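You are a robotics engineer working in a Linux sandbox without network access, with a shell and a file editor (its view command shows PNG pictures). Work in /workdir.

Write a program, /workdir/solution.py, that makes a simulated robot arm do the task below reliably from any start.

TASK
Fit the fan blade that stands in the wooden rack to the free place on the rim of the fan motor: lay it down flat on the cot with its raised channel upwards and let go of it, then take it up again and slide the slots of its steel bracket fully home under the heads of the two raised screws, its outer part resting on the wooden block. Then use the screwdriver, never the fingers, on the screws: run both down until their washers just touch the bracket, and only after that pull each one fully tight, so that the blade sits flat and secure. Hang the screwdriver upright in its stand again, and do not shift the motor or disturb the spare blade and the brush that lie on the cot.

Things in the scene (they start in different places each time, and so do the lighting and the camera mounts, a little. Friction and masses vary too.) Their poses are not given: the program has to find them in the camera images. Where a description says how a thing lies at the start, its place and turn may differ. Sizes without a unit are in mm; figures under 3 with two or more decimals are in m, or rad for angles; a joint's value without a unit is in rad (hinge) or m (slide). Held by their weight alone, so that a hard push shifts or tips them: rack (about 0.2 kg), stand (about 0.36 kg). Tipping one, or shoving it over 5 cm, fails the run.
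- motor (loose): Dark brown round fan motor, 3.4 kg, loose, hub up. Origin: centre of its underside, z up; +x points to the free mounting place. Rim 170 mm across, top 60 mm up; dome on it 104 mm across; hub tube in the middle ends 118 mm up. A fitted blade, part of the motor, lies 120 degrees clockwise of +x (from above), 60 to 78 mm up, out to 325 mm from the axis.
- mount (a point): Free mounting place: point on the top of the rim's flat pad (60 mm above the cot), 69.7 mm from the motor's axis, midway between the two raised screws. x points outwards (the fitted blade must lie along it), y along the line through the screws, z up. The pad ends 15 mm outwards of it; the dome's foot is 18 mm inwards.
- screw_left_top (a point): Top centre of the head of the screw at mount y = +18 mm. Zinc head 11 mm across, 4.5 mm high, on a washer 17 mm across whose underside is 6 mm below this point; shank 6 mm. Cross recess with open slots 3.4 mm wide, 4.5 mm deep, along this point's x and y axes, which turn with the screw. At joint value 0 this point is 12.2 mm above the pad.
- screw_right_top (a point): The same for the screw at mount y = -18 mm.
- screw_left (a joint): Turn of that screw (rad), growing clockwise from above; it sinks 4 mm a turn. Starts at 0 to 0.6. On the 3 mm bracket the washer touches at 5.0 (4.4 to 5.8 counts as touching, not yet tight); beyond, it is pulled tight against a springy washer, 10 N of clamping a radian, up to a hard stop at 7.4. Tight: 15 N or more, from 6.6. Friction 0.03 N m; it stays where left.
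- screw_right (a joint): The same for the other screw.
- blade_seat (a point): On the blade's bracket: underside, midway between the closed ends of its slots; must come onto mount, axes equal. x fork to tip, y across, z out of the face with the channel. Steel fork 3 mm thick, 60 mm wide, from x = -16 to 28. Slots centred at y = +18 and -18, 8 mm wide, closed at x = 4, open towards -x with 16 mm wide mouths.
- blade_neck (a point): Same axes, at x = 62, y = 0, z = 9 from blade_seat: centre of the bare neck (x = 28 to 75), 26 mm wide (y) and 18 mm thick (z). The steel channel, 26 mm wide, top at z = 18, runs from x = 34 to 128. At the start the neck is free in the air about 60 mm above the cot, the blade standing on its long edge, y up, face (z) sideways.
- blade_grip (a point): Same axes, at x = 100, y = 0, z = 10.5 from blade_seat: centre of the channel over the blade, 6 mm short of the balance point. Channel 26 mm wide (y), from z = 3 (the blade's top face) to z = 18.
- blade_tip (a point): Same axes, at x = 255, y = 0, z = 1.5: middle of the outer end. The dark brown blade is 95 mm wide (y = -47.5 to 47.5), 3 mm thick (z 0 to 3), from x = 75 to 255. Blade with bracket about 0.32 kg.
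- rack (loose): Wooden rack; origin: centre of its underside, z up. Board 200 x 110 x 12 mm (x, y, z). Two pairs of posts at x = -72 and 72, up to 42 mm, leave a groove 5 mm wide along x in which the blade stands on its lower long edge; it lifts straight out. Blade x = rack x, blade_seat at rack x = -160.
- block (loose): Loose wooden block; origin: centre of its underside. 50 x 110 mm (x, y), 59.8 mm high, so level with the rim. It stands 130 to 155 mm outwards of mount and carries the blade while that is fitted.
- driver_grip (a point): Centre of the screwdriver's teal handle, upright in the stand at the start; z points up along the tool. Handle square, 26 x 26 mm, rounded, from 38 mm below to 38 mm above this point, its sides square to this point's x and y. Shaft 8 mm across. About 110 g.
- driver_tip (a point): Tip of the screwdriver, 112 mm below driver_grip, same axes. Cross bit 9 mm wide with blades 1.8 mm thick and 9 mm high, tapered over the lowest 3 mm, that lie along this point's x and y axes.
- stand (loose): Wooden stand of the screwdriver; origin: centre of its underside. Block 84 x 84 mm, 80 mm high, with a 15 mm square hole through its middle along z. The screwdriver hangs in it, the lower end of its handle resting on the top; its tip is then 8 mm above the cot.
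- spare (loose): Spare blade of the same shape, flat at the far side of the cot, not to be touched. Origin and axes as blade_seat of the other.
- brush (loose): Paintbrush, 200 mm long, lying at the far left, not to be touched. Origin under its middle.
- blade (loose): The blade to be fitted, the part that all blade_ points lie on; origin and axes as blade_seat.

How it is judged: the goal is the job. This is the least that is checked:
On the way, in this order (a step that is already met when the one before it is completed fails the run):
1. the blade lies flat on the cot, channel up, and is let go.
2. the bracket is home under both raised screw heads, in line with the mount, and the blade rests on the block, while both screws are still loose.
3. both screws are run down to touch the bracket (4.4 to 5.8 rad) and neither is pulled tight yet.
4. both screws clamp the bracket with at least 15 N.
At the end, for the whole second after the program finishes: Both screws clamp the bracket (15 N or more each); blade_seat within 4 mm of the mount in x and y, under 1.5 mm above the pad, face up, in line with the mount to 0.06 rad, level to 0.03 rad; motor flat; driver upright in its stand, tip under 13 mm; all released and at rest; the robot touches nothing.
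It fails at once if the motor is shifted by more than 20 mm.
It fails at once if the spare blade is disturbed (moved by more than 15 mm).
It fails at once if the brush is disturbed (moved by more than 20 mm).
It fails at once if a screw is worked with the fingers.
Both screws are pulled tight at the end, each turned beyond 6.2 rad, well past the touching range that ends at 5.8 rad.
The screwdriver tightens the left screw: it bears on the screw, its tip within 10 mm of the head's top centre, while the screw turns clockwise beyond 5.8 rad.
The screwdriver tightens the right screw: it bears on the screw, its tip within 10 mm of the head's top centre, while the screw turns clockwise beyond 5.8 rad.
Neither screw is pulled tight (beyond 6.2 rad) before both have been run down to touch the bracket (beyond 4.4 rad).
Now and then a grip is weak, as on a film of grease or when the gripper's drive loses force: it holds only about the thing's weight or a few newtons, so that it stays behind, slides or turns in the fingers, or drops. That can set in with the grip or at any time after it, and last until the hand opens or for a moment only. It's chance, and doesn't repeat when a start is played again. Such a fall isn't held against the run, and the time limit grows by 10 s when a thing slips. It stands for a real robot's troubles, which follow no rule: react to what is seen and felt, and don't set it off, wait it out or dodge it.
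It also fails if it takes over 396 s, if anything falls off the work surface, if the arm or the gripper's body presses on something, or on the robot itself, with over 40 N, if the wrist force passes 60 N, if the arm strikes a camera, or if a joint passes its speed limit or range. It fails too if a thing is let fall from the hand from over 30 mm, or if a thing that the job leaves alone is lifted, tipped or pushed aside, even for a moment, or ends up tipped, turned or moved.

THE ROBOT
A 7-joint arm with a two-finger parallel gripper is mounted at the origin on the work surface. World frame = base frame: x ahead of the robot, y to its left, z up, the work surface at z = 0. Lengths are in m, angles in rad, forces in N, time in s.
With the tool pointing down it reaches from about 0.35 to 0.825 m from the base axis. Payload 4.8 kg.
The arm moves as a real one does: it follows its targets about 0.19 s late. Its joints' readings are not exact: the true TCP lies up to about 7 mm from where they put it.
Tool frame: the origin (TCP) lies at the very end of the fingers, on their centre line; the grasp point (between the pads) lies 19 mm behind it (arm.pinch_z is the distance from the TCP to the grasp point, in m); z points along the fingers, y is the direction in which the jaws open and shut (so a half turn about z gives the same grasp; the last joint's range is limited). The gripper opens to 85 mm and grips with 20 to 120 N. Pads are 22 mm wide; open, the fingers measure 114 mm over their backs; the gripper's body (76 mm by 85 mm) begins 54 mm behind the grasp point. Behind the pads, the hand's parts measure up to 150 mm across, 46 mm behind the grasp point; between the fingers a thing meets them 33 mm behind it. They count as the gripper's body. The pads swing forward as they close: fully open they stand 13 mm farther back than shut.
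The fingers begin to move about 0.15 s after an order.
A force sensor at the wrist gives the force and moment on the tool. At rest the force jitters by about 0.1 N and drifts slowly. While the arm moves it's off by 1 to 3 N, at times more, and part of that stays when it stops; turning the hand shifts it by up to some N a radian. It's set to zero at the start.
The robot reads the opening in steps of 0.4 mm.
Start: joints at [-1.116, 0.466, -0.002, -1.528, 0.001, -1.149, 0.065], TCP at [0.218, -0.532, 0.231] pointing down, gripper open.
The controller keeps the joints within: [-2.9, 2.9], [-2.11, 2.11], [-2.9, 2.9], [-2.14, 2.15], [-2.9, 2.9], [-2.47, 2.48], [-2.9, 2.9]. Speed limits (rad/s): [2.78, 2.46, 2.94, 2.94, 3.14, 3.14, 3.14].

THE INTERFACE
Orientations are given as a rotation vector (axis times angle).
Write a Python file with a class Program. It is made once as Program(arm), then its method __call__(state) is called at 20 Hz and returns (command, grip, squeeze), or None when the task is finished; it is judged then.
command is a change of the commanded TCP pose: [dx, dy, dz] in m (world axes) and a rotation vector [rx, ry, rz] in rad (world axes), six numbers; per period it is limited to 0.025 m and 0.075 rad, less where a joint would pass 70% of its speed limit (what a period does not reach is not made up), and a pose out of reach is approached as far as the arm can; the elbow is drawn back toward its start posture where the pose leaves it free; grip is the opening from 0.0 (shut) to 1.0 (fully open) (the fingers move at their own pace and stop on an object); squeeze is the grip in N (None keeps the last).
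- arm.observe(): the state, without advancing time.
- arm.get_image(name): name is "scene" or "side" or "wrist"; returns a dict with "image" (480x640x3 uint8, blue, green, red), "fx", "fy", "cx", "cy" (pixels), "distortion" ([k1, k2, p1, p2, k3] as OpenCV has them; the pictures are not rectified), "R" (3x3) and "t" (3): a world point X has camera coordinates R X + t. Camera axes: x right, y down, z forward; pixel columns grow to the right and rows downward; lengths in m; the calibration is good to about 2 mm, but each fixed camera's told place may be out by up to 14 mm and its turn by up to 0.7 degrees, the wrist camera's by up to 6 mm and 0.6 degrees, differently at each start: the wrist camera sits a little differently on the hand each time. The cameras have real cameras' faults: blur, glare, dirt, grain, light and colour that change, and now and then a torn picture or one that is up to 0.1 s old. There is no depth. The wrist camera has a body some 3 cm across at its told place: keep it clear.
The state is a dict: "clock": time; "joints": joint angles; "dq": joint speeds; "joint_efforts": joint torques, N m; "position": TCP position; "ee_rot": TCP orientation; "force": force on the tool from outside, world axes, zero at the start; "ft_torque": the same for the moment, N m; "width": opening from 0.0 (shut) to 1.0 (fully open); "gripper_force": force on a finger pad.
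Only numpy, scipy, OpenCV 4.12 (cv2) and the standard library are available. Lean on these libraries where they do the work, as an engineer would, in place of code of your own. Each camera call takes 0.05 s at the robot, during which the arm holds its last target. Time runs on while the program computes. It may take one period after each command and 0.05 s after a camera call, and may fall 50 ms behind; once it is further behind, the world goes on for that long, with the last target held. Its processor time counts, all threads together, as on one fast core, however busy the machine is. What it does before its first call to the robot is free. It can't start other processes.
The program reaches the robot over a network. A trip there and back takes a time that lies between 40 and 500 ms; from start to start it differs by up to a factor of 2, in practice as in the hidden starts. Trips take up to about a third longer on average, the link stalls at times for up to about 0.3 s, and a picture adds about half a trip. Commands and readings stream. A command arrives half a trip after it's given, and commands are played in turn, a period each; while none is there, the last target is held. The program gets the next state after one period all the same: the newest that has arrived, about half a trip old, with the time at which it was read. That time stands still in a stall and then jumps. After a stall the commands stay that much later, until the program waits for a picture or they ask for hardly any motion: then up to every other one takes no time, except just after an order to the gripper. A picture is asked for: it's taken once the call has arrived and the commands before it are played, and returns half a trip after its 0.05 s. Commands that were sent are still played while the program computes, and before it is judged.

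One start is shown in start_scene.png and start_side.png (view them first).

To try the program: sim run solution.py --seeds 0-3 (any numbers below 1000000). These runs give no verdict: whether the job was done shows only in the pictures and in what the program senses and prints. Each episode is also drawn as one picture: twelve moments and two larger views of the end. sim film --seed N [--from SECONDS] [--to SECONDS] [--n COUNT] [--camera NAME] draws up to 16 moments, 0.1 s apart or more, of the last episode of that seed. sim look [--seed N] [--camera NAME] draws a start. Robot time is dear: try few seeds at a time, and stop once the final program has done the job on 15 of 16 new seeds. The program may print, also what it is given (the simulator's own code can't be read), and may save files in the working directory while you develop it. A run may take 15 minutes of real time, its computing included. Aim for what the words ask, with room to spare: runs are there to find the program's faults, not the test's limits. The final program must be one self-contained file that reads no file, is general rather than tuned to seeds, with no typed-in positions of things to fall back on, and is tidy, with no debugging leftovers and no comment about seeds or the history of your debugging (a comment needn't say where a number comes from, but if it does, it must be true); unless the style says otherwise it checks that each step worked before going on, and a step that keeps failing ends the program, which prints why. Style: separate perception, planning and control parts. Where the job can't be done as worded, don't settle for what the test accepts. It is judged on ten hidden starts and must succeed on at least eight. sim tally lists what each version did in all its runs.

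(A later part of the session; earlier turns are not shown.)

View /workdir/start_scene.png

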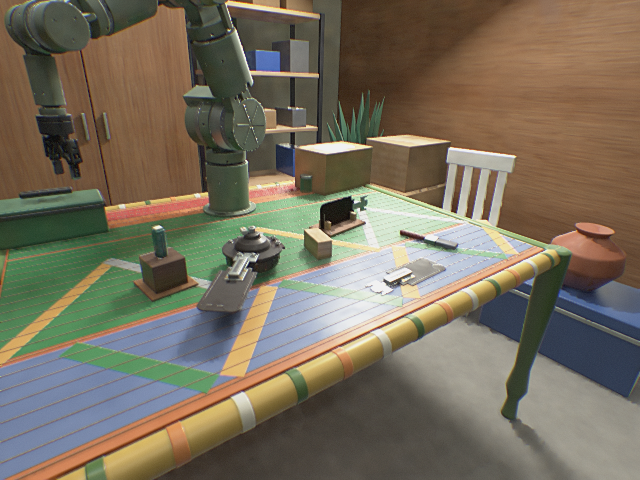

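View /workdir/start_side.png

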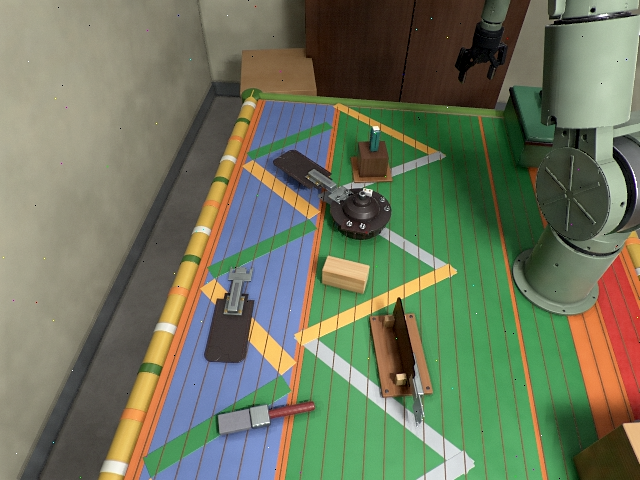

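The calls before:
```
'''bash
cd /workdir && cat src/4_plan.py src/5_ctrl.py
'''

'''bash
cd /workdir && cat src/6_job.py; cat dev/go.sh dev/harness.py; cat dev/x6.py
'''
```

```text
# ------------------------------------------------------------------ planning

JOINT_AXES = np.array([EZ, EY, EZ, -EY, EZ, -EY, EZ])
JOINT_OFFSETS = np.array([[0, 0, 0], [0, 0, 0.347], [0, 0.1096, 0], [0, 0, 0.4634],
                          [0, -0.0832, 0], [0, 0, 0.4011], [0, -0.0638, 0]])
JOINT_LIMITS = np.array([2.9, 2.11, 2.9, 2.14, 2.9, 2.47, 2.9])
TOOL_ON_WRIST = pose((0, 0, 0.3656), np.pi * EZ)

# Tool poses in the blade's frame, both at its balance point with the camera towards the fork.
EDGE_GRASP = shift(0.106, 0.0275, 0.0015) @ turn(EX, np.pi / 2) @ turn(EZ, np.pi)
CHANNEL_GRASP = pointing_down((0.104, 0, 0.007), np.pi)
DRIVER_GRASP = pointing_down((0, 0, -0.005), 0)     # in the screwdriver's frame
BLADE_HALF_WIDTH = 0.0475
RELEASE_LEAN = np.radians(27)   # lowest lean of the held blade at which the knuckles clear the cot


def kinematics(joints):
    """Tool pose and its Jacobian."""
    T, frames = np.eye(4), []
    for offset, axis, angle in zip(JOINT_OFFSETS, JOINT_AXES, joints):
        T = T @ pose(offset, axis * angle)
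        frames.append((T[:3, :3] @ axis, origin(T)))
    axes, places = np.swapaxes(frames, 0, 1)
    T = T @ TOOL_ON_WRIST
    return T, np.hstack([np.cross(axes, origin(T) - places), axes]).T


def joints_for(goal):
    """Elbow-up joint angles that reach a tool pose, or None if near a limit."""
    bearing = np.arctan2(goal[1, 3], goal[0, 3])
    joints = np.array([bearing, 0.6, 0, -1.5, 0, -1.05, wrap(bearing - yaw_of(goal))])
    free = [0, 1, 3, 4, 5, 6]
    for _ in range(25):
        T, J = kinematics(joints)
        error = np.r_[origin(goal) - origin(T), rotvec_of(goal @ inv(T))]
        if np.linalg.norm(error) < 1e-4:
            return joints if (np.abs(joints) < JOINT_LIMITS - 0.08).all() and joints[5] < -0.3 else None
        step = np.linalg.lstsq(J[:, free], error, rcond=1e-3)[0]
        joints[free] += step * min(1.0, 0.4 / np.abs(step).max())
    return None


def footprint(T, x0, x1, y0, y1):
    return apply(T, [(x0, y0, 0), (x1, y0, 0), (x1, y1, 0), (x0, y1, 0)])[:, :2]


def gap_between(a, b):
    """Separation of two rectangles along their best dividing side; negative if they overlap."""
    axes = unit(np.vstack([a[1:3] - a[:2], b[1:3] - b[:2]])).T
    return np.maximum((a @ axes).min(0) - (b @ axes).max(0), (b @ axes).min(0) - (a @ axes).max(0)).max()


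def leaning(flat, lean):
    """The blade raised from the pose `flat` by an angle, about its right-hand long edge."""
    return flat @ shift(y=-BLADE_HALF_WIDTH) @ turn(EX, lean) @ shift(y=BLADE_HALF_WIDTH)


def plan_laying_place(scene):
    """A flat blade pose between the rack and the robot, with room for the leaning hand."""
    taken = [footprint(scene.rack, -0.1, 0.1, -0.055, 0.055), footprint(scene.block, -0.03, 0.03, -0.06, 0.06),
             footprint(scene.motor, -0.09, 0.09, -0.09, 0.09), footprint(scene.stand, -0.06, 0.06, -0.06, 0.06),
             footprint(np.eye(4), -1, 0.07, -1, 1)]     # the cluttered strip in which the robot stands
    options = [(x, y, a) for x in np.arange(-0.24, 0.05, 0.02) for y in np.arange(-0.24, -0.13, 0.02)
               for a in np.arange(-0.6, 0.61, 0.15)]
    for x, y, a in sorted(options, key=lambda o: np.linalg.norm(np.multiply(o, (1, 1, 0.3)))):
        centre = apply(scene.rack, (x, y, 0)) * [1, 1, 0]
        flat = pose(centre, (yaw_of(scene.rack) + a) * EZ) @ shift(-0.16)
        needed = [footprint(flat, -0.02, 0.26, -0.05, 0.05), footprint(flat, 0.07, 0.14, 0, 0.11)]
        if min(gap_between(a, b) for a in needed for b in taken) < 0.02:
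            continue
        tools = [leaning(flat, RELEASE_LEAN) @ EDGE_GRASP, flat @ shift(0.02, -0.02) @ CHANNEL_GRASP]
        if all(joints_for(tool) is not None for tool in tools):
            return flat
    return None


def lowering_path(flat, gap):
    """Tool poses that let the blade's raised edge down on the lower of the parted fingers."""
    for u in progress(1.4, 0.6):
        lean, slope, overlap = (1 - u) * np.array([RELEASE_LEAN, RELEASE_LEAN, 0.02]) + u * np.array([0.11, 0.62, 0.006])
        finger = leaning(flat, lean) @ shift(y=BLADE_HALF_WIDTH) @ turn(EX, slope - lean)
        yield finger @ shift(y=-EDGE_GRASP[1, 3] - overlap, z=gap / 2) @ EDGE_GRASP


def squared_to(T, yaw):
    """The upright pose T, turned by quarter turns to come nearest to a yaw."""
    return T @ turn(EZ, yaw + wrap(yaw_of(T) - yaw, np.pi / 2) - yaw_of(T))


class Screw:
    """One of the two screws, and how far it is believed to be turned."""

    TOUCHING, STOP = 5.05, 7.4
    SINKING = 0.004 / (2 * np.pi)
    PLAY = 0.16                 # the bit turns this far in the cross before it drives

    def __init__(self, name, side):
        self.name, self.side, self.turned = name, side, 0.3

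    def top(self, mount):
        return mount @ pose((0, self.side, 0.0122 - self.SINKING * self.turned), -self.turned * EZ)


def plan_stroke(top):
    """The bit's pose on the screw that leaves the last joint most room, and that room."""
    neutral = np.arctan2(top[1, 3], top[0, 3]) + 0.07
    tip = squared_to(top, neutral + 2.8 - np.pi / 4)
    return tip, wrap(yaw_of(tip) - neutral) + 2.8


def tool_path(start, goal, speed, spin):
    """Smooth poses, one per period; the hand turns the way its last joint allows."""
    def heading(T):
        bearing = np.arctan2(T[1, 3], T[0, 3]) + 0.07
        return bearing + wrap(yaw_of(T) - bearing)

    travel, swing = origin(goal) - origin(start), heading(goal) - heading(start)
    tilt = rotvec_of(turn(EZ, -swing) @ goal @ inv(start))
    distance, angle = np.linalg.norm(travel), np.hypot(swing, 1.6 * np.linalg.norm(tilt))
    cruise = max(distance / speed, angle / spin)
    ramp = min(0.9, 0.3 + 10 * distance + 2 * angle)
    for u in progress(cruise, ramp):
        T = turn(EZ, u * swing) @ pose(rotvec=u * tilt) @ start
        T[:3, 3] = origin(start) + u * travel
        yield T


def progress(cruise, ramp):
    """From 0 to 1 in `cruise` + `ramp` seconds, with rounded start and stop."""
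    rate = np.convolve(np.ones(int(cruise / PERIOD) + 1), np.hanning(int(ramp / PERIOD) + 2)[1:-1])
    return np.cumsum(rate) / rate.sum()


# ------------------------------------------------------------------- control

class Setback(Exception):
    """A step did not work; it may be tried again."""


class GiveUp(Exception):
    """A step keeps failing."""


class Robot:
    """Motion primitives; each is a generator of one command per period."""

    FORCE_LIMIT = 28.0

    def __init__(self, state):
        self.states = deque([state], maxlen=12)
        self.target = self.tool
        self.grip, self.squeeze = 1.0, 40.0
        self.least_width = None     # while a thing is held: closing further means it is gone
        self.lag = 0.8              # from giving a command to seeing its effect
        self.free_readings = deque(maxlen=12)
        self.tare()

    @property
    def tool(self):
        return pose(self.states[-1]["position"], self.states[-1]["ee_rot"])

    @property
    def opening(self):
        return min(1.0, self.states[-1]["width"])

    @property
    def holding(self):
        return self.least_width is not None

    def mean(self, name, count=6):
        return np.mean([state[name] for state in list(self.states)[-count:]], axis=0)

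    def tare(self):
        """Note the wrist's reading while nothing is touched."""
        self.free_force, self.free_torque = self.mean("force", 8), self.mean("ft_torque", 8)[2]
        self.free_yaw = yaw_of(self.tool)
        self.free_readings.append((np.exp(1j * self.free_yaw), self.free_force @ [1, 1j, 0]))
        headings, forces = (np.array(self.free_readings) - np.mean(self.free_readings, axis=0)).T
        self.turning_bias = np.vdot(headings, forces) / (np.vdot(headings, headings) + 0.3)

    def load(self, count=3):
        """Force since the last tare, less the part of the sensor's error that turns with the hand."""
        drift = self.turning_bias * (np.exp(1j * yaw_of(self.tool)) - np.exp(1j * self.free_yaw))
        return self.mean("force", count) - self.free_force - [drift.real, drift.imag, 0]

    def torque(self):
        return self.mean("ft_torque", 3)[2] - self.free_torque

    def step(self, goal):
        command = np.r_[origin(goal) - origin(self.target), rotvec_of(goal @ inv(self.target))]
        self.target = goal
        yield command, self.grip, self.squeeze
        if self.holding and self.opening * FULL_OPENING < self.least_width:
            self.least_width = None
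            raise Setback("it slipped out of the fingers")

    def wait(self, seconds):
        for _ in range(round(seconds / PERIOD)):
            yield from self.step(self.target)

    def settle(self):
        """Wait until the commands have taken effect and the arm has stopped swaying."""
        yield from self.wait(self.lag + 0.1)
        for _ in range(20):
            recent = list(self.states)[-6:]
            fresh = recent[-1]["clock"] - recent[0]["clock"] > 0.15
            if fresh and np.ptp([state["position"] for state in recent], axis=0).max() < 0.4 * MM:
                return
            yield from self.wait(PERIOD)

    def move(self, goal, speed=0.25, spin=1.1, settle=True):
        for T in tool_path(self.target, goal, speed, spin):
            yield from self.step(T)
            force = self.mean("force", 2)
            if np.linalg.norm(force) > self.FORCE_LIMIT and force @ (origin(goal) - origin(self.tool)) < 0:
                yield from self.fall_back(pose(0.004 * unit(force)) @ self.tool)
                raise Setback("the hand ran into something")
        if settle:
            yield from self.settle()

    def fall_back(self, goal):
        """Withdraw at once the commands that ran ahead of a contact."""
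        steps = 1 + int(max(np.linalg.norm(origin(goal) - origin(self.target)) / 0.015,
                            np.linalg.norm(rotvec_of(goal @ inv(self.target))) / 0.05))
        for left in range(steps, 0, -1):
            rest = inv(self.target) @ goal
            yield from self.step(self.target @ pose(origin(rest) / left, rotvec_of(rest) / left))

    def measure_lag(self, goal):
        """Move to `goal`, summing up how far the readings trail the commands."""
        travel, trail = origin(goal) - origin(self.target), 0.0
        for command in self.move(goal):
            yield command
            trail += (origin(self.target) - origin(self.tool)) @ travel / (travel @ travel)
        self.lag = float(np.clip(trail * PERIOD + 0.1, 0.3, 1.1))

    def rise_to(self, height, speed=0.2):
        if height > self.target[2, 3]:
            yield from self.move(shift(z=height - self.target[2, 3]) @ self.target, speed, settle=False)

    def touch(self, direction, distance, force=3.0, speed=0.001):
        """Creep on until something resists; returns the pose there, or None."""
        start = self.target
        for k in range(1, round((distance / speed + self.lag) / PERIOD)):
            yield from self.step(pose(direction * min(distance, k * PERIOD * speed)) @ start)
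            if -self.load(2) @ direction > force:
                contact = pose(direction * ((origin(self.tool) - origin(start)) @ direction)) @ start
                yield from self.fall_back(contact)
                return contact
        return None

    def turn_about(self, axis_point, angle, travel=(0, 0, 0)):
        """One period's turn about a vertical line, with a small shift."""
        yield from self.step(pose(axis_point + travel, angle * EZ) @ pose(-axis_point) @ self.target)

    def yielding(self, press):
        """The shift for one period that keeps a downward force and gives way sideways."""
        force = self.load()
        sideways = unit(force[:2]) * np.clip(0.15 * (np.linalg.norm(force[:2]) - 1.2), 0, 1.0)
        upwards = 0.07 * min(force[2] - press, 0) + 0.1 * max(force[2] - press - 8, 0)
        return np.r_[sideways, np.clip(upwards, -0.8, 1.5)] * MM * PERIOD

    def open(self, width, wait=True):
        self.grip, self.least_width = width / FULL_OPENING, None
        if wait:
            yield from self._await_fingers()

    def grasp(self, width, squeeze, slack=0.003):
        """Close on a thing and check that it is as thick as expected."""
        self.grip, self.squeeze = 0.0, 20.0
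        yield from self._await_fingers()
        self.squeeze = squeeze
        yield from self.wait(0.3)
        found = self.opening * FULL_OPENING
        if abs(found - width) > slack:
            raise Setback(f"the fingers closed to {found / MM:.0f} mm, not {width / MM:.0f} mm")
        self.least_width = max(0.0005, width - 0.012)

    def _await_fingers(self):
        yield from self.wait(self.lag + 0.2)
        for _ in range(40):
            recent = list(self.states)[-5:]
            if recent[-1]["clock"] - recent[0]["clock"] > 0.12 and np.ptp([s["width"] for s in recent]) < 0.006:
                return
            yield from self.wait(PERIOD)
```

```text
def require(fit, least, what):
    if fit.support < least:
        raise Setback(f"{what} is not seen where it should be")
    return fit.pose


class Job:
    """The steps of the job, and what is known of the things' poses."""

    def __init__(self, robot, camera):
        self.robot, self.camera = robot, camera
        self.motor = self.rack = self.block = self.stand = self.blade = None
        self.hold = None            # the tool's pose in the frame of the thing it holds
        self.screws = [Screw("left", 0.018), Screw("right", -0.018)]

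    @property
    def mount(self):
        return levelled(self.motor @ MOUNT_ON_MOTOR)

    def look(self):
        return self.camera.view(self.camera.shoot(), self.robot.opening)

    def look_from(self, tool, **pace):
        yield from self.robot.move(tool, settle=False, **pace)
        yield from self.robot.wait(0.7)
        self.robot.tare()
        return self.look()

    def run(self):
        yield from self.attempt("finding the things", self.survey, self.robot.settle, 2)
        yield from self.attempt("fitting the blade", self.fit_blade, self.recover_blade, 5)
        yield from self.attempt("driving the screws", self.drive_screws, self.recover_driver, 6)
        yield from self.hang_driver()

    def attempt(self, name, step, recover, tries):
        for count in range(tries):
            try:
                if count:
                    yield from recover()
                return (yield from step())
            except Setback as reason:
                print(f"{self.robot.states[-1]['clock']:.0f} s, {name}: {reason}")
        raise GiveUp(f"{name} failed {tries} times")

    def fit_blade(self):
        if tilt_of(self.blade) > 0.8:
            yield from self.lay_blade()
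        yield from self.take_blade()
        yield from self.slide_blade_home()
        yield from self.inspect_bracket()

    def look_around(self):
        """Let go, rise, and survey the surroundings of the hand."""
        robot = self.robot
        yield from robot.open(0.045)
        yield from robot.rise_to(0.2)
        yield from robot.open(FULL_OPENING, wait=False)
        x, y, _ = origin(robot.tool)
        bearing, reach = np.arctan2(y, x), np.clip(np.hypot(x, y), 0.45, 0.7)
        views = []
        for dx, dy in ((-0.04, -0.07), (0.02, 0.07)):
            views.append((yield from self.look_from(turn(EZ, bearing) @ pointing_down((reach + dx, dy, 0.23), 0))))
        return Survey(views)

    def recover_blade(self):
        survey = yield from self.look_around()
        rests = [shift(z=z) @ turn(EX, roll) for roll in (0, np.pi) for z in (0.01, 0.05)]
        fits = survey.find_fallen(BLADE, rests, self.overview)
        rack = refine(RACK, survey.views, self.rack, [0.01, 0.01, 0.001, 0.002, 0.002, 0.1], 15)
        if rack.support > 0.4:
            self.rack = rack.pose
        fits.append(self.racked_blade(survey.views))
        dbg([(round(f.support, 2), origin(f.pose) * 1e3, round(tilt_of(f.pose), 2)) for f in fits])
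        self.blade = require(max(fits, key=lambda fit: fit.support), 0.4, "the blade")

    def racked_blade(self, views):
        return refine(BLADE, views, self.rack @ BLADE_IN_RACK, [0.006, 0.0005, 0.001, 0.04, 0.01, 0.002], 12,
                      (0.16, -0.035, 0))

    def drive_screws(self):
        if not self.robot.holding:
            yield from self.take_driver()
            yield from self.gauge_height()
        for goal, enough in ((Screw.TOUCHING, 4.75), (Screw.STOP, 7.0)):
            for screw in self.screws:
                while screw.turned < enough:
                    yield from self.stroke(screw, goal)

    def recover_driver(self):
        yield from self.robot.move(shift(z=0.03) @ self.robot.target, 0.05)
        if not self.robot.holding:
            raise GiveUp("lost")

    def gauge_height(self):
        """Touch the bracket with the bit, which ties the screws' height to the tool's length."""
        robot = self.robot
        spot = pose(apply(self.mount, (0.016, 0, 0.003)), (yaw_of(self.mount) - 2.0) * EZ)
        yield from robot.move(self.tool_for_tip(shift(z=0.1) @ spot), settle=False)
        self.see_driver((yield from self.look_from(self.tool_for_tip(shift(z=0.03) @ spot))))
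        yield from robot.move(self.tool_for_tip(shift(z=0.006) @ spot), 0.025, settle=False)
        contact = yield from robot.touch(-EZ, 0.012, 3.0, 0.002)
        if contact is None:
            raise Setback("the bit did not find the bracket")
        dbg('GAUGE', (self.tip_at(contact)[2] - spot[2, 3]) * 1e3)
        self.motor = shift(z=self.tip_at(contact)[2] + 0.0003 - spot[2, 3]) @ self.motor
        yield from robot.move(shift(z=0.025) @ contact, 0.05, settle=False)

    def survey(self):
        shots = []
        for k, place in enumerate([(0.45, -0.25, 0.30), (0.55, 0.0, 0.34), (0.42, 0.25, 0.30)]):
            move = self.robot.move if k else self.robot.measure_lag
            yield from move(pointing_down(place, 0))
            shots.append(self.camera.shoot())
        if self.camera.calibrate(shots) < 0.4:
            raise Setback("the fingers are not seen")
        self.overview = survey = Survey([self.camera.view(shot, 1.0) for shot in shots])
        fits = [survey.find(shape)[0] for shape in (MOTOR, BLOCK, STAND)] + survey.find_loaded_rack()[:1]
        self.motor, self.block, self.stand, self.rack = (fit.pose for fit in fits)
        self.blade = self.rack @ BLADE_IN_RACK

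    def lay_blade(self):
        robot = self.robot
        flat = plan_laying_place(self)
        grasp = self.blade @ EDGE_GRASP
        grasp = pointing_down(origin(grasp), yaw_of(grasp))
        views = []
        for offset in (shift(-0.03, -0.07, -0.10), shift(-0.02, 0, -0.05)):
            views.append((yield from self.look_from(grasp @ offset)))
        self.rack = refine(LOADED_RACK, views, self.rack, [0.004, 0.004, 0.003, 0.003, 0.003, 0.02]).pose
        fit = self.racked_blade(views)
        grasp = fit.pose @ EDGE_GRASP
        yield from robot.open(0.03, wait=False)
        yield from robot.move(grasp @ shift(z=-0.035), settle=False)
        yield from robot.move(grasp, 0.06)
        yield from robot.grasp(0.003, 50, 0.0022)
        yield from robot.move(shift(z=0.05) @ grasp, 0.06, settle=False)
        down = leaning(flat, RELEASE_LEAN) @ EDGE_GRASP
        yield from robot.move(shift(z=0.09) @ down, settle=False)
        yield from robot.move(shift(z=0.007) @ down, 0.1)
        robot.tare()
        contact = yield from robot.touch(-EZ, 0.016, 1.8, 0.003)
        flat = shift(z=contact[2, 3] - down[2, 3]) @ flat
        # the lower pad stays where it is while the upper one lifts off
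        robot.least_width = None
        gap = 0.026
        for u in progress(0.8, 0.3):
            robot.grip = (0.003 + u * gap) / FULL_OPENING
            yield from robot.step(contact @ shift(y=-u * gap / 2))
        for T in lowering_path(flat, gap):
            yield from robot.step(T)
        yield from robot.move(pose(0.025 * flat[:3, 1]) @ robot.target, 0.025, settle=False)
        yield from robot.rise_to(0.08)
        self.blade = flat @ shift(y=0.01)

    def take_blade(self):
        robot = self.robot
        yield from robot.open(FULL_OPENING, wait=False)
        view = yield from self.look_from(self.blade @ shift(0.03, 0, 0.10) @ CHANNEL_GRASP)
        fit = refine(BLADE, [view], self.blade, [0.008, 0.01, 0.002, 0.003, 0.003, 0.06], 24, (0.1, 0, 0))
        require(fit, 0.45, "the blade")
        yield from robot.open(0.044, wait=False)
        view = yield from self.look_from(fit.pose @ shift(z=0.025) @ CHANNEL_GRASP)
        fit = refine(BLADE, [view], fit.pose, [0.003, 0.003, 0.002, 0.003, 0.003, 0.02], 8, (0.1, 0, 0))
        yield from robot.move(levelled(fit.pose) @ CHANNEL_GRASP, 0.04)
        yield from robot.grasp(0.025, 70)
        yield from robot.rise_to(0.11)

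    def see_mount(self, view):
        fit = refine(MOTOR, [view], self.motor, [0.003, 0.003, 0.002, 0.001, 0.001, 0.005], 10, (0.07, 0, 0.06))
        self.motor = require(fit, 0.35, "the motor")

    def slide_blade_home(self):
        robot = self.robot
        self.hold = CHANNEL_GRASP
        for place in (shift(0.035, 0, 0.06), shift(0.026, 0, 0.008)):
            view = yield from self.look_from(self.mount @ place @ self.hold)
            self.see_mount(view)
            fit = refine(BLADE, [view], view.tool @ inv(self.hold), [0.003, 0.001, 0.001, 0.003, 0.03, 0.01], 12, (0.1, 0, 0.012))
            hold = inv(require(fit, 0.45, "the blade")) @ view.tool
            self.hold = pointing_down(origin(hold), yaw_of(hold))
        mount = self.mount
        yield from robot.move(mount @ shift(0.026, 0, 0.003) @ self.hold, 0.01)
        contact = yield from robot.touch(-EZ, 0.01, 2.0)
        yield from robot.move(shift(z=0.0005) @ contact)
        if (yield from robot.touch(-mount[:3, 0], 0.021, 4.0, 0.006)) is None:
            yield from robot.touch(-mount[:3, 0], 0.009, 4.0, 0.002)
        yield from robot.open(0.044)
        yield from robot.rise_to(0.10)

    def inspect_bracket(self):
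        yield from self.robot.open(FULL_OPENING, wait=False)
        view = yield from self.look_from(self.mount @ pointing_down((0.06, 0, 0.06), np.pi))
        self.see_mount(view)
        fit = refine(BLADE, [view], self.mount, [0.005, 0.003, 0.001, 0.003, 0.003, 0.03], 12)
        for screw in self.screws:
            self.see_screw(view, screw)

    def see_screw(self, view, screw):
        expected = screw.top(self.mount)
        top = require(read_cross(view, expected), 0.55, f"the {screw.name} screw")
        screw.turned -= yaw_of(inv(expected) @ top)
        self.motor = pose(origin(top) - origin(expected)) @ self.motor
        return top

    def take_driver(self):
        robot = self.robot
        yield from robot.rise_to(0.19)
        stand = squared_to(self.stand, np.arctan2(self.stand[1, 3], self.stand[0, 3]))
        views = []
        for x, z in ((-0.07, 0.20), (0.0, 0.18)):
            views.append((yield from self.look_from(pointing_down(apply(stand, (x, 0, z)), yaw_of(stand)))))
        self.stand = refine(STAND, views, stand, [0.003, 0.003, 0.003, 0.003, 0.003, 0.02], 6, (0, 0, 0.08)).pose
        fit = max((refine(HUNG_DRIVER, views, levelled(self.stand @ DRIVER_IN_STAND) @ turn(EZ, a),
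                          [0.002, 0.002, 0.001, 0.003, 0.003, 0.15], 10) for a in (-0.5, 0, 0.5)), key=lambda f: f.support)
        fit = refine(HUNG_DRIVER, views, fit.pose, [0.001, 0.001, 0.001, 0.003, 0.003, 0.02], 4)
        yield from robot.open(0.05, wait=False)
        yield from robot.move(levelled(fit.pose) @ DRIVER_GRASP, 0.06)
        yield from robot.grasp(0.025, 70)
        self.hold = pointing_down(origin(inv(fit.pose) @ robot.tool) * [1, 0, 1], 0)
        yield from robot.move(shift(z=0.075) @ robot.target, 0.06, settle=False)
        yield from robot.rise_to(0.27)

    def see_driver(self, view):
        fit = track_held_driver(view, view.tool @ inv(self.hold))
        self.hold = inv(require(fit, 0.45, "the screwdriver")) @ view.tool

    def tool_for_tip(self, tip):
        """The upright tool pose that brings the held screwdriver's tip to a pose."""
        in_tool = inv(self.hold) @ TIP_ON_DRIVER
        return pointing_down(origin(tip), yaw_of(tip)) @ pose(-origin(in_tool))

    def stroke(self, screw, goal):
        """Seat the bit, turn the screw towards `goal` as far as the wrist allows, and read it."""
        robot = self.robot
        tip, room = plan_stroke(screw.top(self.mount))
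        view = yield from self.look_from(self.tool_for_tip(shift(z=0.026) @ tip), spin=1.5)
        self.see_driver(view)
        tip = squared_to(self.see_screw(view, screw), yaw_of(tip))
        yield from self.seat_bit(screw, tip)
        yield from self.turn_screw(screw, goal, room)
        view = yield from self.look_from(shift(z=0.03) @ robot.target, speed=0.06)
        self.see_driver(view)
        self.see_screw(view, screw)

    def seat_bit(self, screw, tip):
        """Lower the bit into the cross, steering by the arm's readings; feel about if it lands on top."""
        robot = self.robot
        for dx, dy in ((0, 0), (1, 0), (-1, 0), (0, 1), (0, -1)):
            aim = tip @ shift(1.2 * MM * dx, 1.2 * MM * dy)
            yield from robot.move(self.tool_for_tip(shift(z=0.004) @ aim), 0.02, settle=False)
            for _ in range(140):
                error = (self.tip_at(robot.tool) - origin(aim)) * [1, 1, 0]
                trim = -0.025 * error * (np.linalg.norm(error) < 1.1 * MM)     # larger ones are passing stiction
                yield from robot.step(pose(trim - 0.0015 * PERIOD * EZ) @ robot.target)
                if self.depth_in(screw) > 0.0022:
                    dbg('SEATED', robot.load())
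                    return
                if robot.load()[2] > 7:
                    dbg('MISS', self.depth_in(screw) * 1e3, robot.load(), error * 1e3)
                    break
        raise Setback(f"the bit does not enter the cross of the {screw.name} screw")

    def tip_at(self, tool):
        return origin(tool @ inv(self.hold) @ TIP_ON_DRIVER)

    def depth_in(self, screw):
        return screw.top(self.mount)[2, 3] - self.tip_at(self.robot.tool)[2]

    def turn_screw(self, screw, goal, room):
        """Turn at a steady pace, pressing the bit into the cross and following its pull."""
        robot, before = self.robot, screw.turned
        angle = min(room, goal - before + Screw.PLAY + (0.15 if goal == Screw.STOP else 0))
        swept, yaw = 0.0, yaw_of(robot.tool)
        for part in np.diff(progress(angle / 0.25, 0.5), prepend=0):
            press = np.interp(screw.turned, (Screw.TOUCHING, 5.6, Screw.STOP), (7, 14, 18))
            travel = robot.yielding(press) - part * angle * Screw.SINKING * EZ
            yield from robot.turn_about(self.tip_at(robot.target), -part * angle, travel)
            swept, yaw = swept + wrap(yaw - yaw_of(robot.tool)), yaw_of(robot.tool)
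            screw.turned = np.clip(before + swept - Screw.PLAY, before, Screw.STOP)
            if robot.torque() > 0.55 or np.linalg.norm(robot.load()) > 38 or self.depth_in(screw) < 0.0012:
                dbg('BREAK', robot.torque(), robot.load(), self.depth_in(screw))
                break
        else:
            screw.turned = min(before + angle - Screw.PLAY, Screw.STOP)
        dbg('END depth', self.depth_in(screw) * 1e3, 'torque', robot.torque(), 'tip', origin(inv(self.hold) @ TIP_ON_DRIVER) * 1e3)
        for _ in range(int(np.clip(robot.torque() / 0.03, 0, 8))):
            yield from robot.turn_about(self.tip_at(robot.target), 0.02, 0.0003 * EZ)

    def hang_driver(self):
        robot = self.robot
        yield from robot.rise_to(0.27)
        stand = squared_to(levelled(self.stand), np.arctan2(self.stand[1, 3], self.stand[0, 3]))
        yield from robot.move(self.tool_for_tip(stand @ shift(z=0.16)), settle=False)
        view = yield from self.look_from(self.tool_for_tip(stand @ shift(z=0.11)))
        self.see_driver(view)
        self.stand = refine(STAND, [view], stand, [0.003, 0.003, 0.001, 0.002, 0.002, 0.02], 6, (0, 0, 0.08)).pose
        mouth = levelled(self.stand @ shift(z=0.08))
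        yield from robot.move(self.tool_for_tip(mouth @ shift(z=0.005)), 0.04)
        yield from robot.move(self.tool_for_tip(mouth @ shift(z=-0.071)), 0.04)
        yield from robot.touch(-EZ, 0.006, 2.0)
        yield from robot.open(FULL_OPENING)
        view = yield from self.look_from(shift(z=0.08) @ robot.target)
        refine(HUNG_DRIVER, [view], levelled(self.stand @ DRIVER_IN_STAND), [0.002, 0.002, 0.002, 0.003, 0.003, 0.05], 8)


class Program:
    def __init__(self, arm):
        self.robot = Robot(arm.observe())
        self.steps = Job(self.robot, WristCamera(arm)).run()

    def __call__(self, state):
        self.robot.states.append(state)
        try:
            return next(self.steps, None)
        except GiveUp as reason:
            print(f"Stopped at {state['clock']:.0f} s: {reason}")
            return None
cd /workdir; cat src/[1-9]*.py > solution.py; cp solution.py dev/P.py; cat solution.py dev/harness.py $2 > dev/run.py
sim run dev/run.py --seeds $1 > /tmp/o.txt; python3 dev/ren.py r; cat /tmp/o.txt | grep -v '^  printed' | sed 's/(forces smoothed.*limit)//'; cat /tmp/o.txt >> dev/all_runs.txt

# ---- development harness
import pickle as _pk, traceback as _tb, sys as _sys
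np.set_printoptions(precision=2,suppress=True,linewidth=200)
import time as _tm
_fn='/workdir/data/tmp_%d.pkl'%(_tm.time_ns()%10**12); _f=open(_fn,'wb')
class _Lst:
    def __init__(s,k): s.k=k; s.n=0
    def __len__(s): return s.n
    def append(s,x): s.n+=1; _pk.dump((s.k,x),_f); _f.flush()
_L={k:_Lst(k) for k in ('log','views','fits','ev')}; _clk=[0]
def _name(sh): return next((k for k,v in globals().items() if v is sh),'?')
_refine=refine
def refine(shape,views,guess,*a,**k):
    f=_refine(shape,views,guess,*a,**k); who=_sys._getframe(1).f_code.co_name
    if who not in('rank','find_fallen','track_held_driver','<genexpr>','<listcomp>'):
        d=inv(guess)@f.pose
        _L['fits'].append((_name(shape),[getattr(v,'ix',-1) for v in views],f.pose,f.support))
        _L['ev'].append('%.1f %s fit %s v%s sup %.2f d %s %s at %s'%(_clk[0],who,_name(shape),[getattr(v,'ix',-1) for v in views],f.support,origin(d)*1e3,rotvec_of(d)*1e3,origin(f.pose)*1e3))
    return f
_rank=Survey.rank
def _r(s,sh,g):
    f=_rank(s,sh,g); _L['ev'].append('%.1f rank %s %s at %s yaw %.3f'%(_clk[0],_name(sh),np.array([x.support for x in f[:4]]),origin(f[0].pose)*1e3,yaw_of(f[0].pose)))
    _L['fits'].append((_name(sh),[v.ix for v in s.views],f[0].pose,f[0].support)); return f
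Survey.rank=_r
_view=WristCamera.view
def _v(s,shot,op):
    v=_view(s,shot,op); v.ix=len(_L['views']); _L['views'].append((shot,v.camera,v.tool,op,_clk[0],len(_L['log']))); return v
WristCamera.view=_v
_touch=Robot.touch
def _t(s,*a,**k):
    st=s.target; c=yield from _touch(s,*a,**k)
    _L['ev'].append('%.1f touch %s'%(_clk[0],None if c is None else (origin(c)*1e3,round(np.linalg.norm(origin(c)-origin(st))*1e3,1)))); return c
Robot.touch=_t
def dbg(*a): _L['ev'].append('%.1f '%_clk[0]+' '.join(str(x) for x in a))
_P=Program
class Program(_P):
    def __init__(s,arm): print(_fn); super().__init__(arm)
    def __call__(s,st):
        _clk[0]=st['clock']
        try: r=super().__call__(st)
        except Exception: print(_tb.format_exc()); r=None
        g=s.steps;w=[]
        while g is not None and hasattr(g,'gi_code'): w.append(g.gi_code.co_name); g=g.gi_yieldfrom
        _L['log'].append((st,s.robot.target,s.robot.grip,'/'.join(w[1:])))
        if r is None:
            print('lag',round(s.robot.lag,2))
        return r
_rc=read_cross
def read_cross(v,top):
    f=_rc(v,top); d=inv(top)@f.pose; dbg('cross v%d sup %.2f'%(v.ix,f.support),(origin(f.pose)-origin(top))[:2]*1e3,'dturn %.2f'%-yaw_of(d)); _L['fits'].append(('cross',[v.ix],f.pose,f.support)); return f
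_ss=Job.see_screw
def _s2(s,v,sc):
    r=_ss(s,v,sc); dbg('   SCREW',sc.name,'%.2f'%sc.turned); return r
Job.see_screw=_s2
_th=track_held_driver
def track_held_driver(v,g):
    f=_th(v,g); dbg('held v%d sup %.2f tip'%(v.ix,f.support),origin(inv(v.tool)@f.pose@TIP_ON_DRIVER)*1e3); _L['fits'].append(('DRIVER',[v.ix],f.pose,f.support)); return f
def _run(self):
    r=self.robot
    yield from self.survey()
    yield from self.attempt("fitting the blade", self.fit_blade, self.recover_blade, 3)
    yield from self.take_driver()
    yield from self.gauge_height()
    sc=self.screws[0]
    c=lambda a,w:np.full(int(a/w/PERIOD),w)
    slow=np.r_[c(.9,.25),.23*np.exp(-np.arange(560)*PERIOD/3.8)+.02]
    plans=[(c(4.9,.25),7,5.0),(slow,22,6.6),(c(4.2,.25),30,6.7),(np.r_[c(1.3,.25),np.linspace(.25,1,20),c(2.2,1.)],20,6.7)]
    def ts(screw,goal,room):
        rates,press,end=plans.pop(0)
        for rate in rates:
            yield from r.turn_about(self.tip_at(r.target),-rate*PERIOD,r.yielding(press)-(screw.turned<5.5)*rate*PERIOD*Screw.SINKING*EZ)
        for k in range(8): yield from r.turn_about(self.tip_at(r.target),-rate*PERIOD*(1-k/8),min(k+1,3)*.0007*EZ)
        screw.turned=end
    self.turn_screw=ts
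    for i in range(4): yield from self.stroke(sc,0)
Job.run=_run
```

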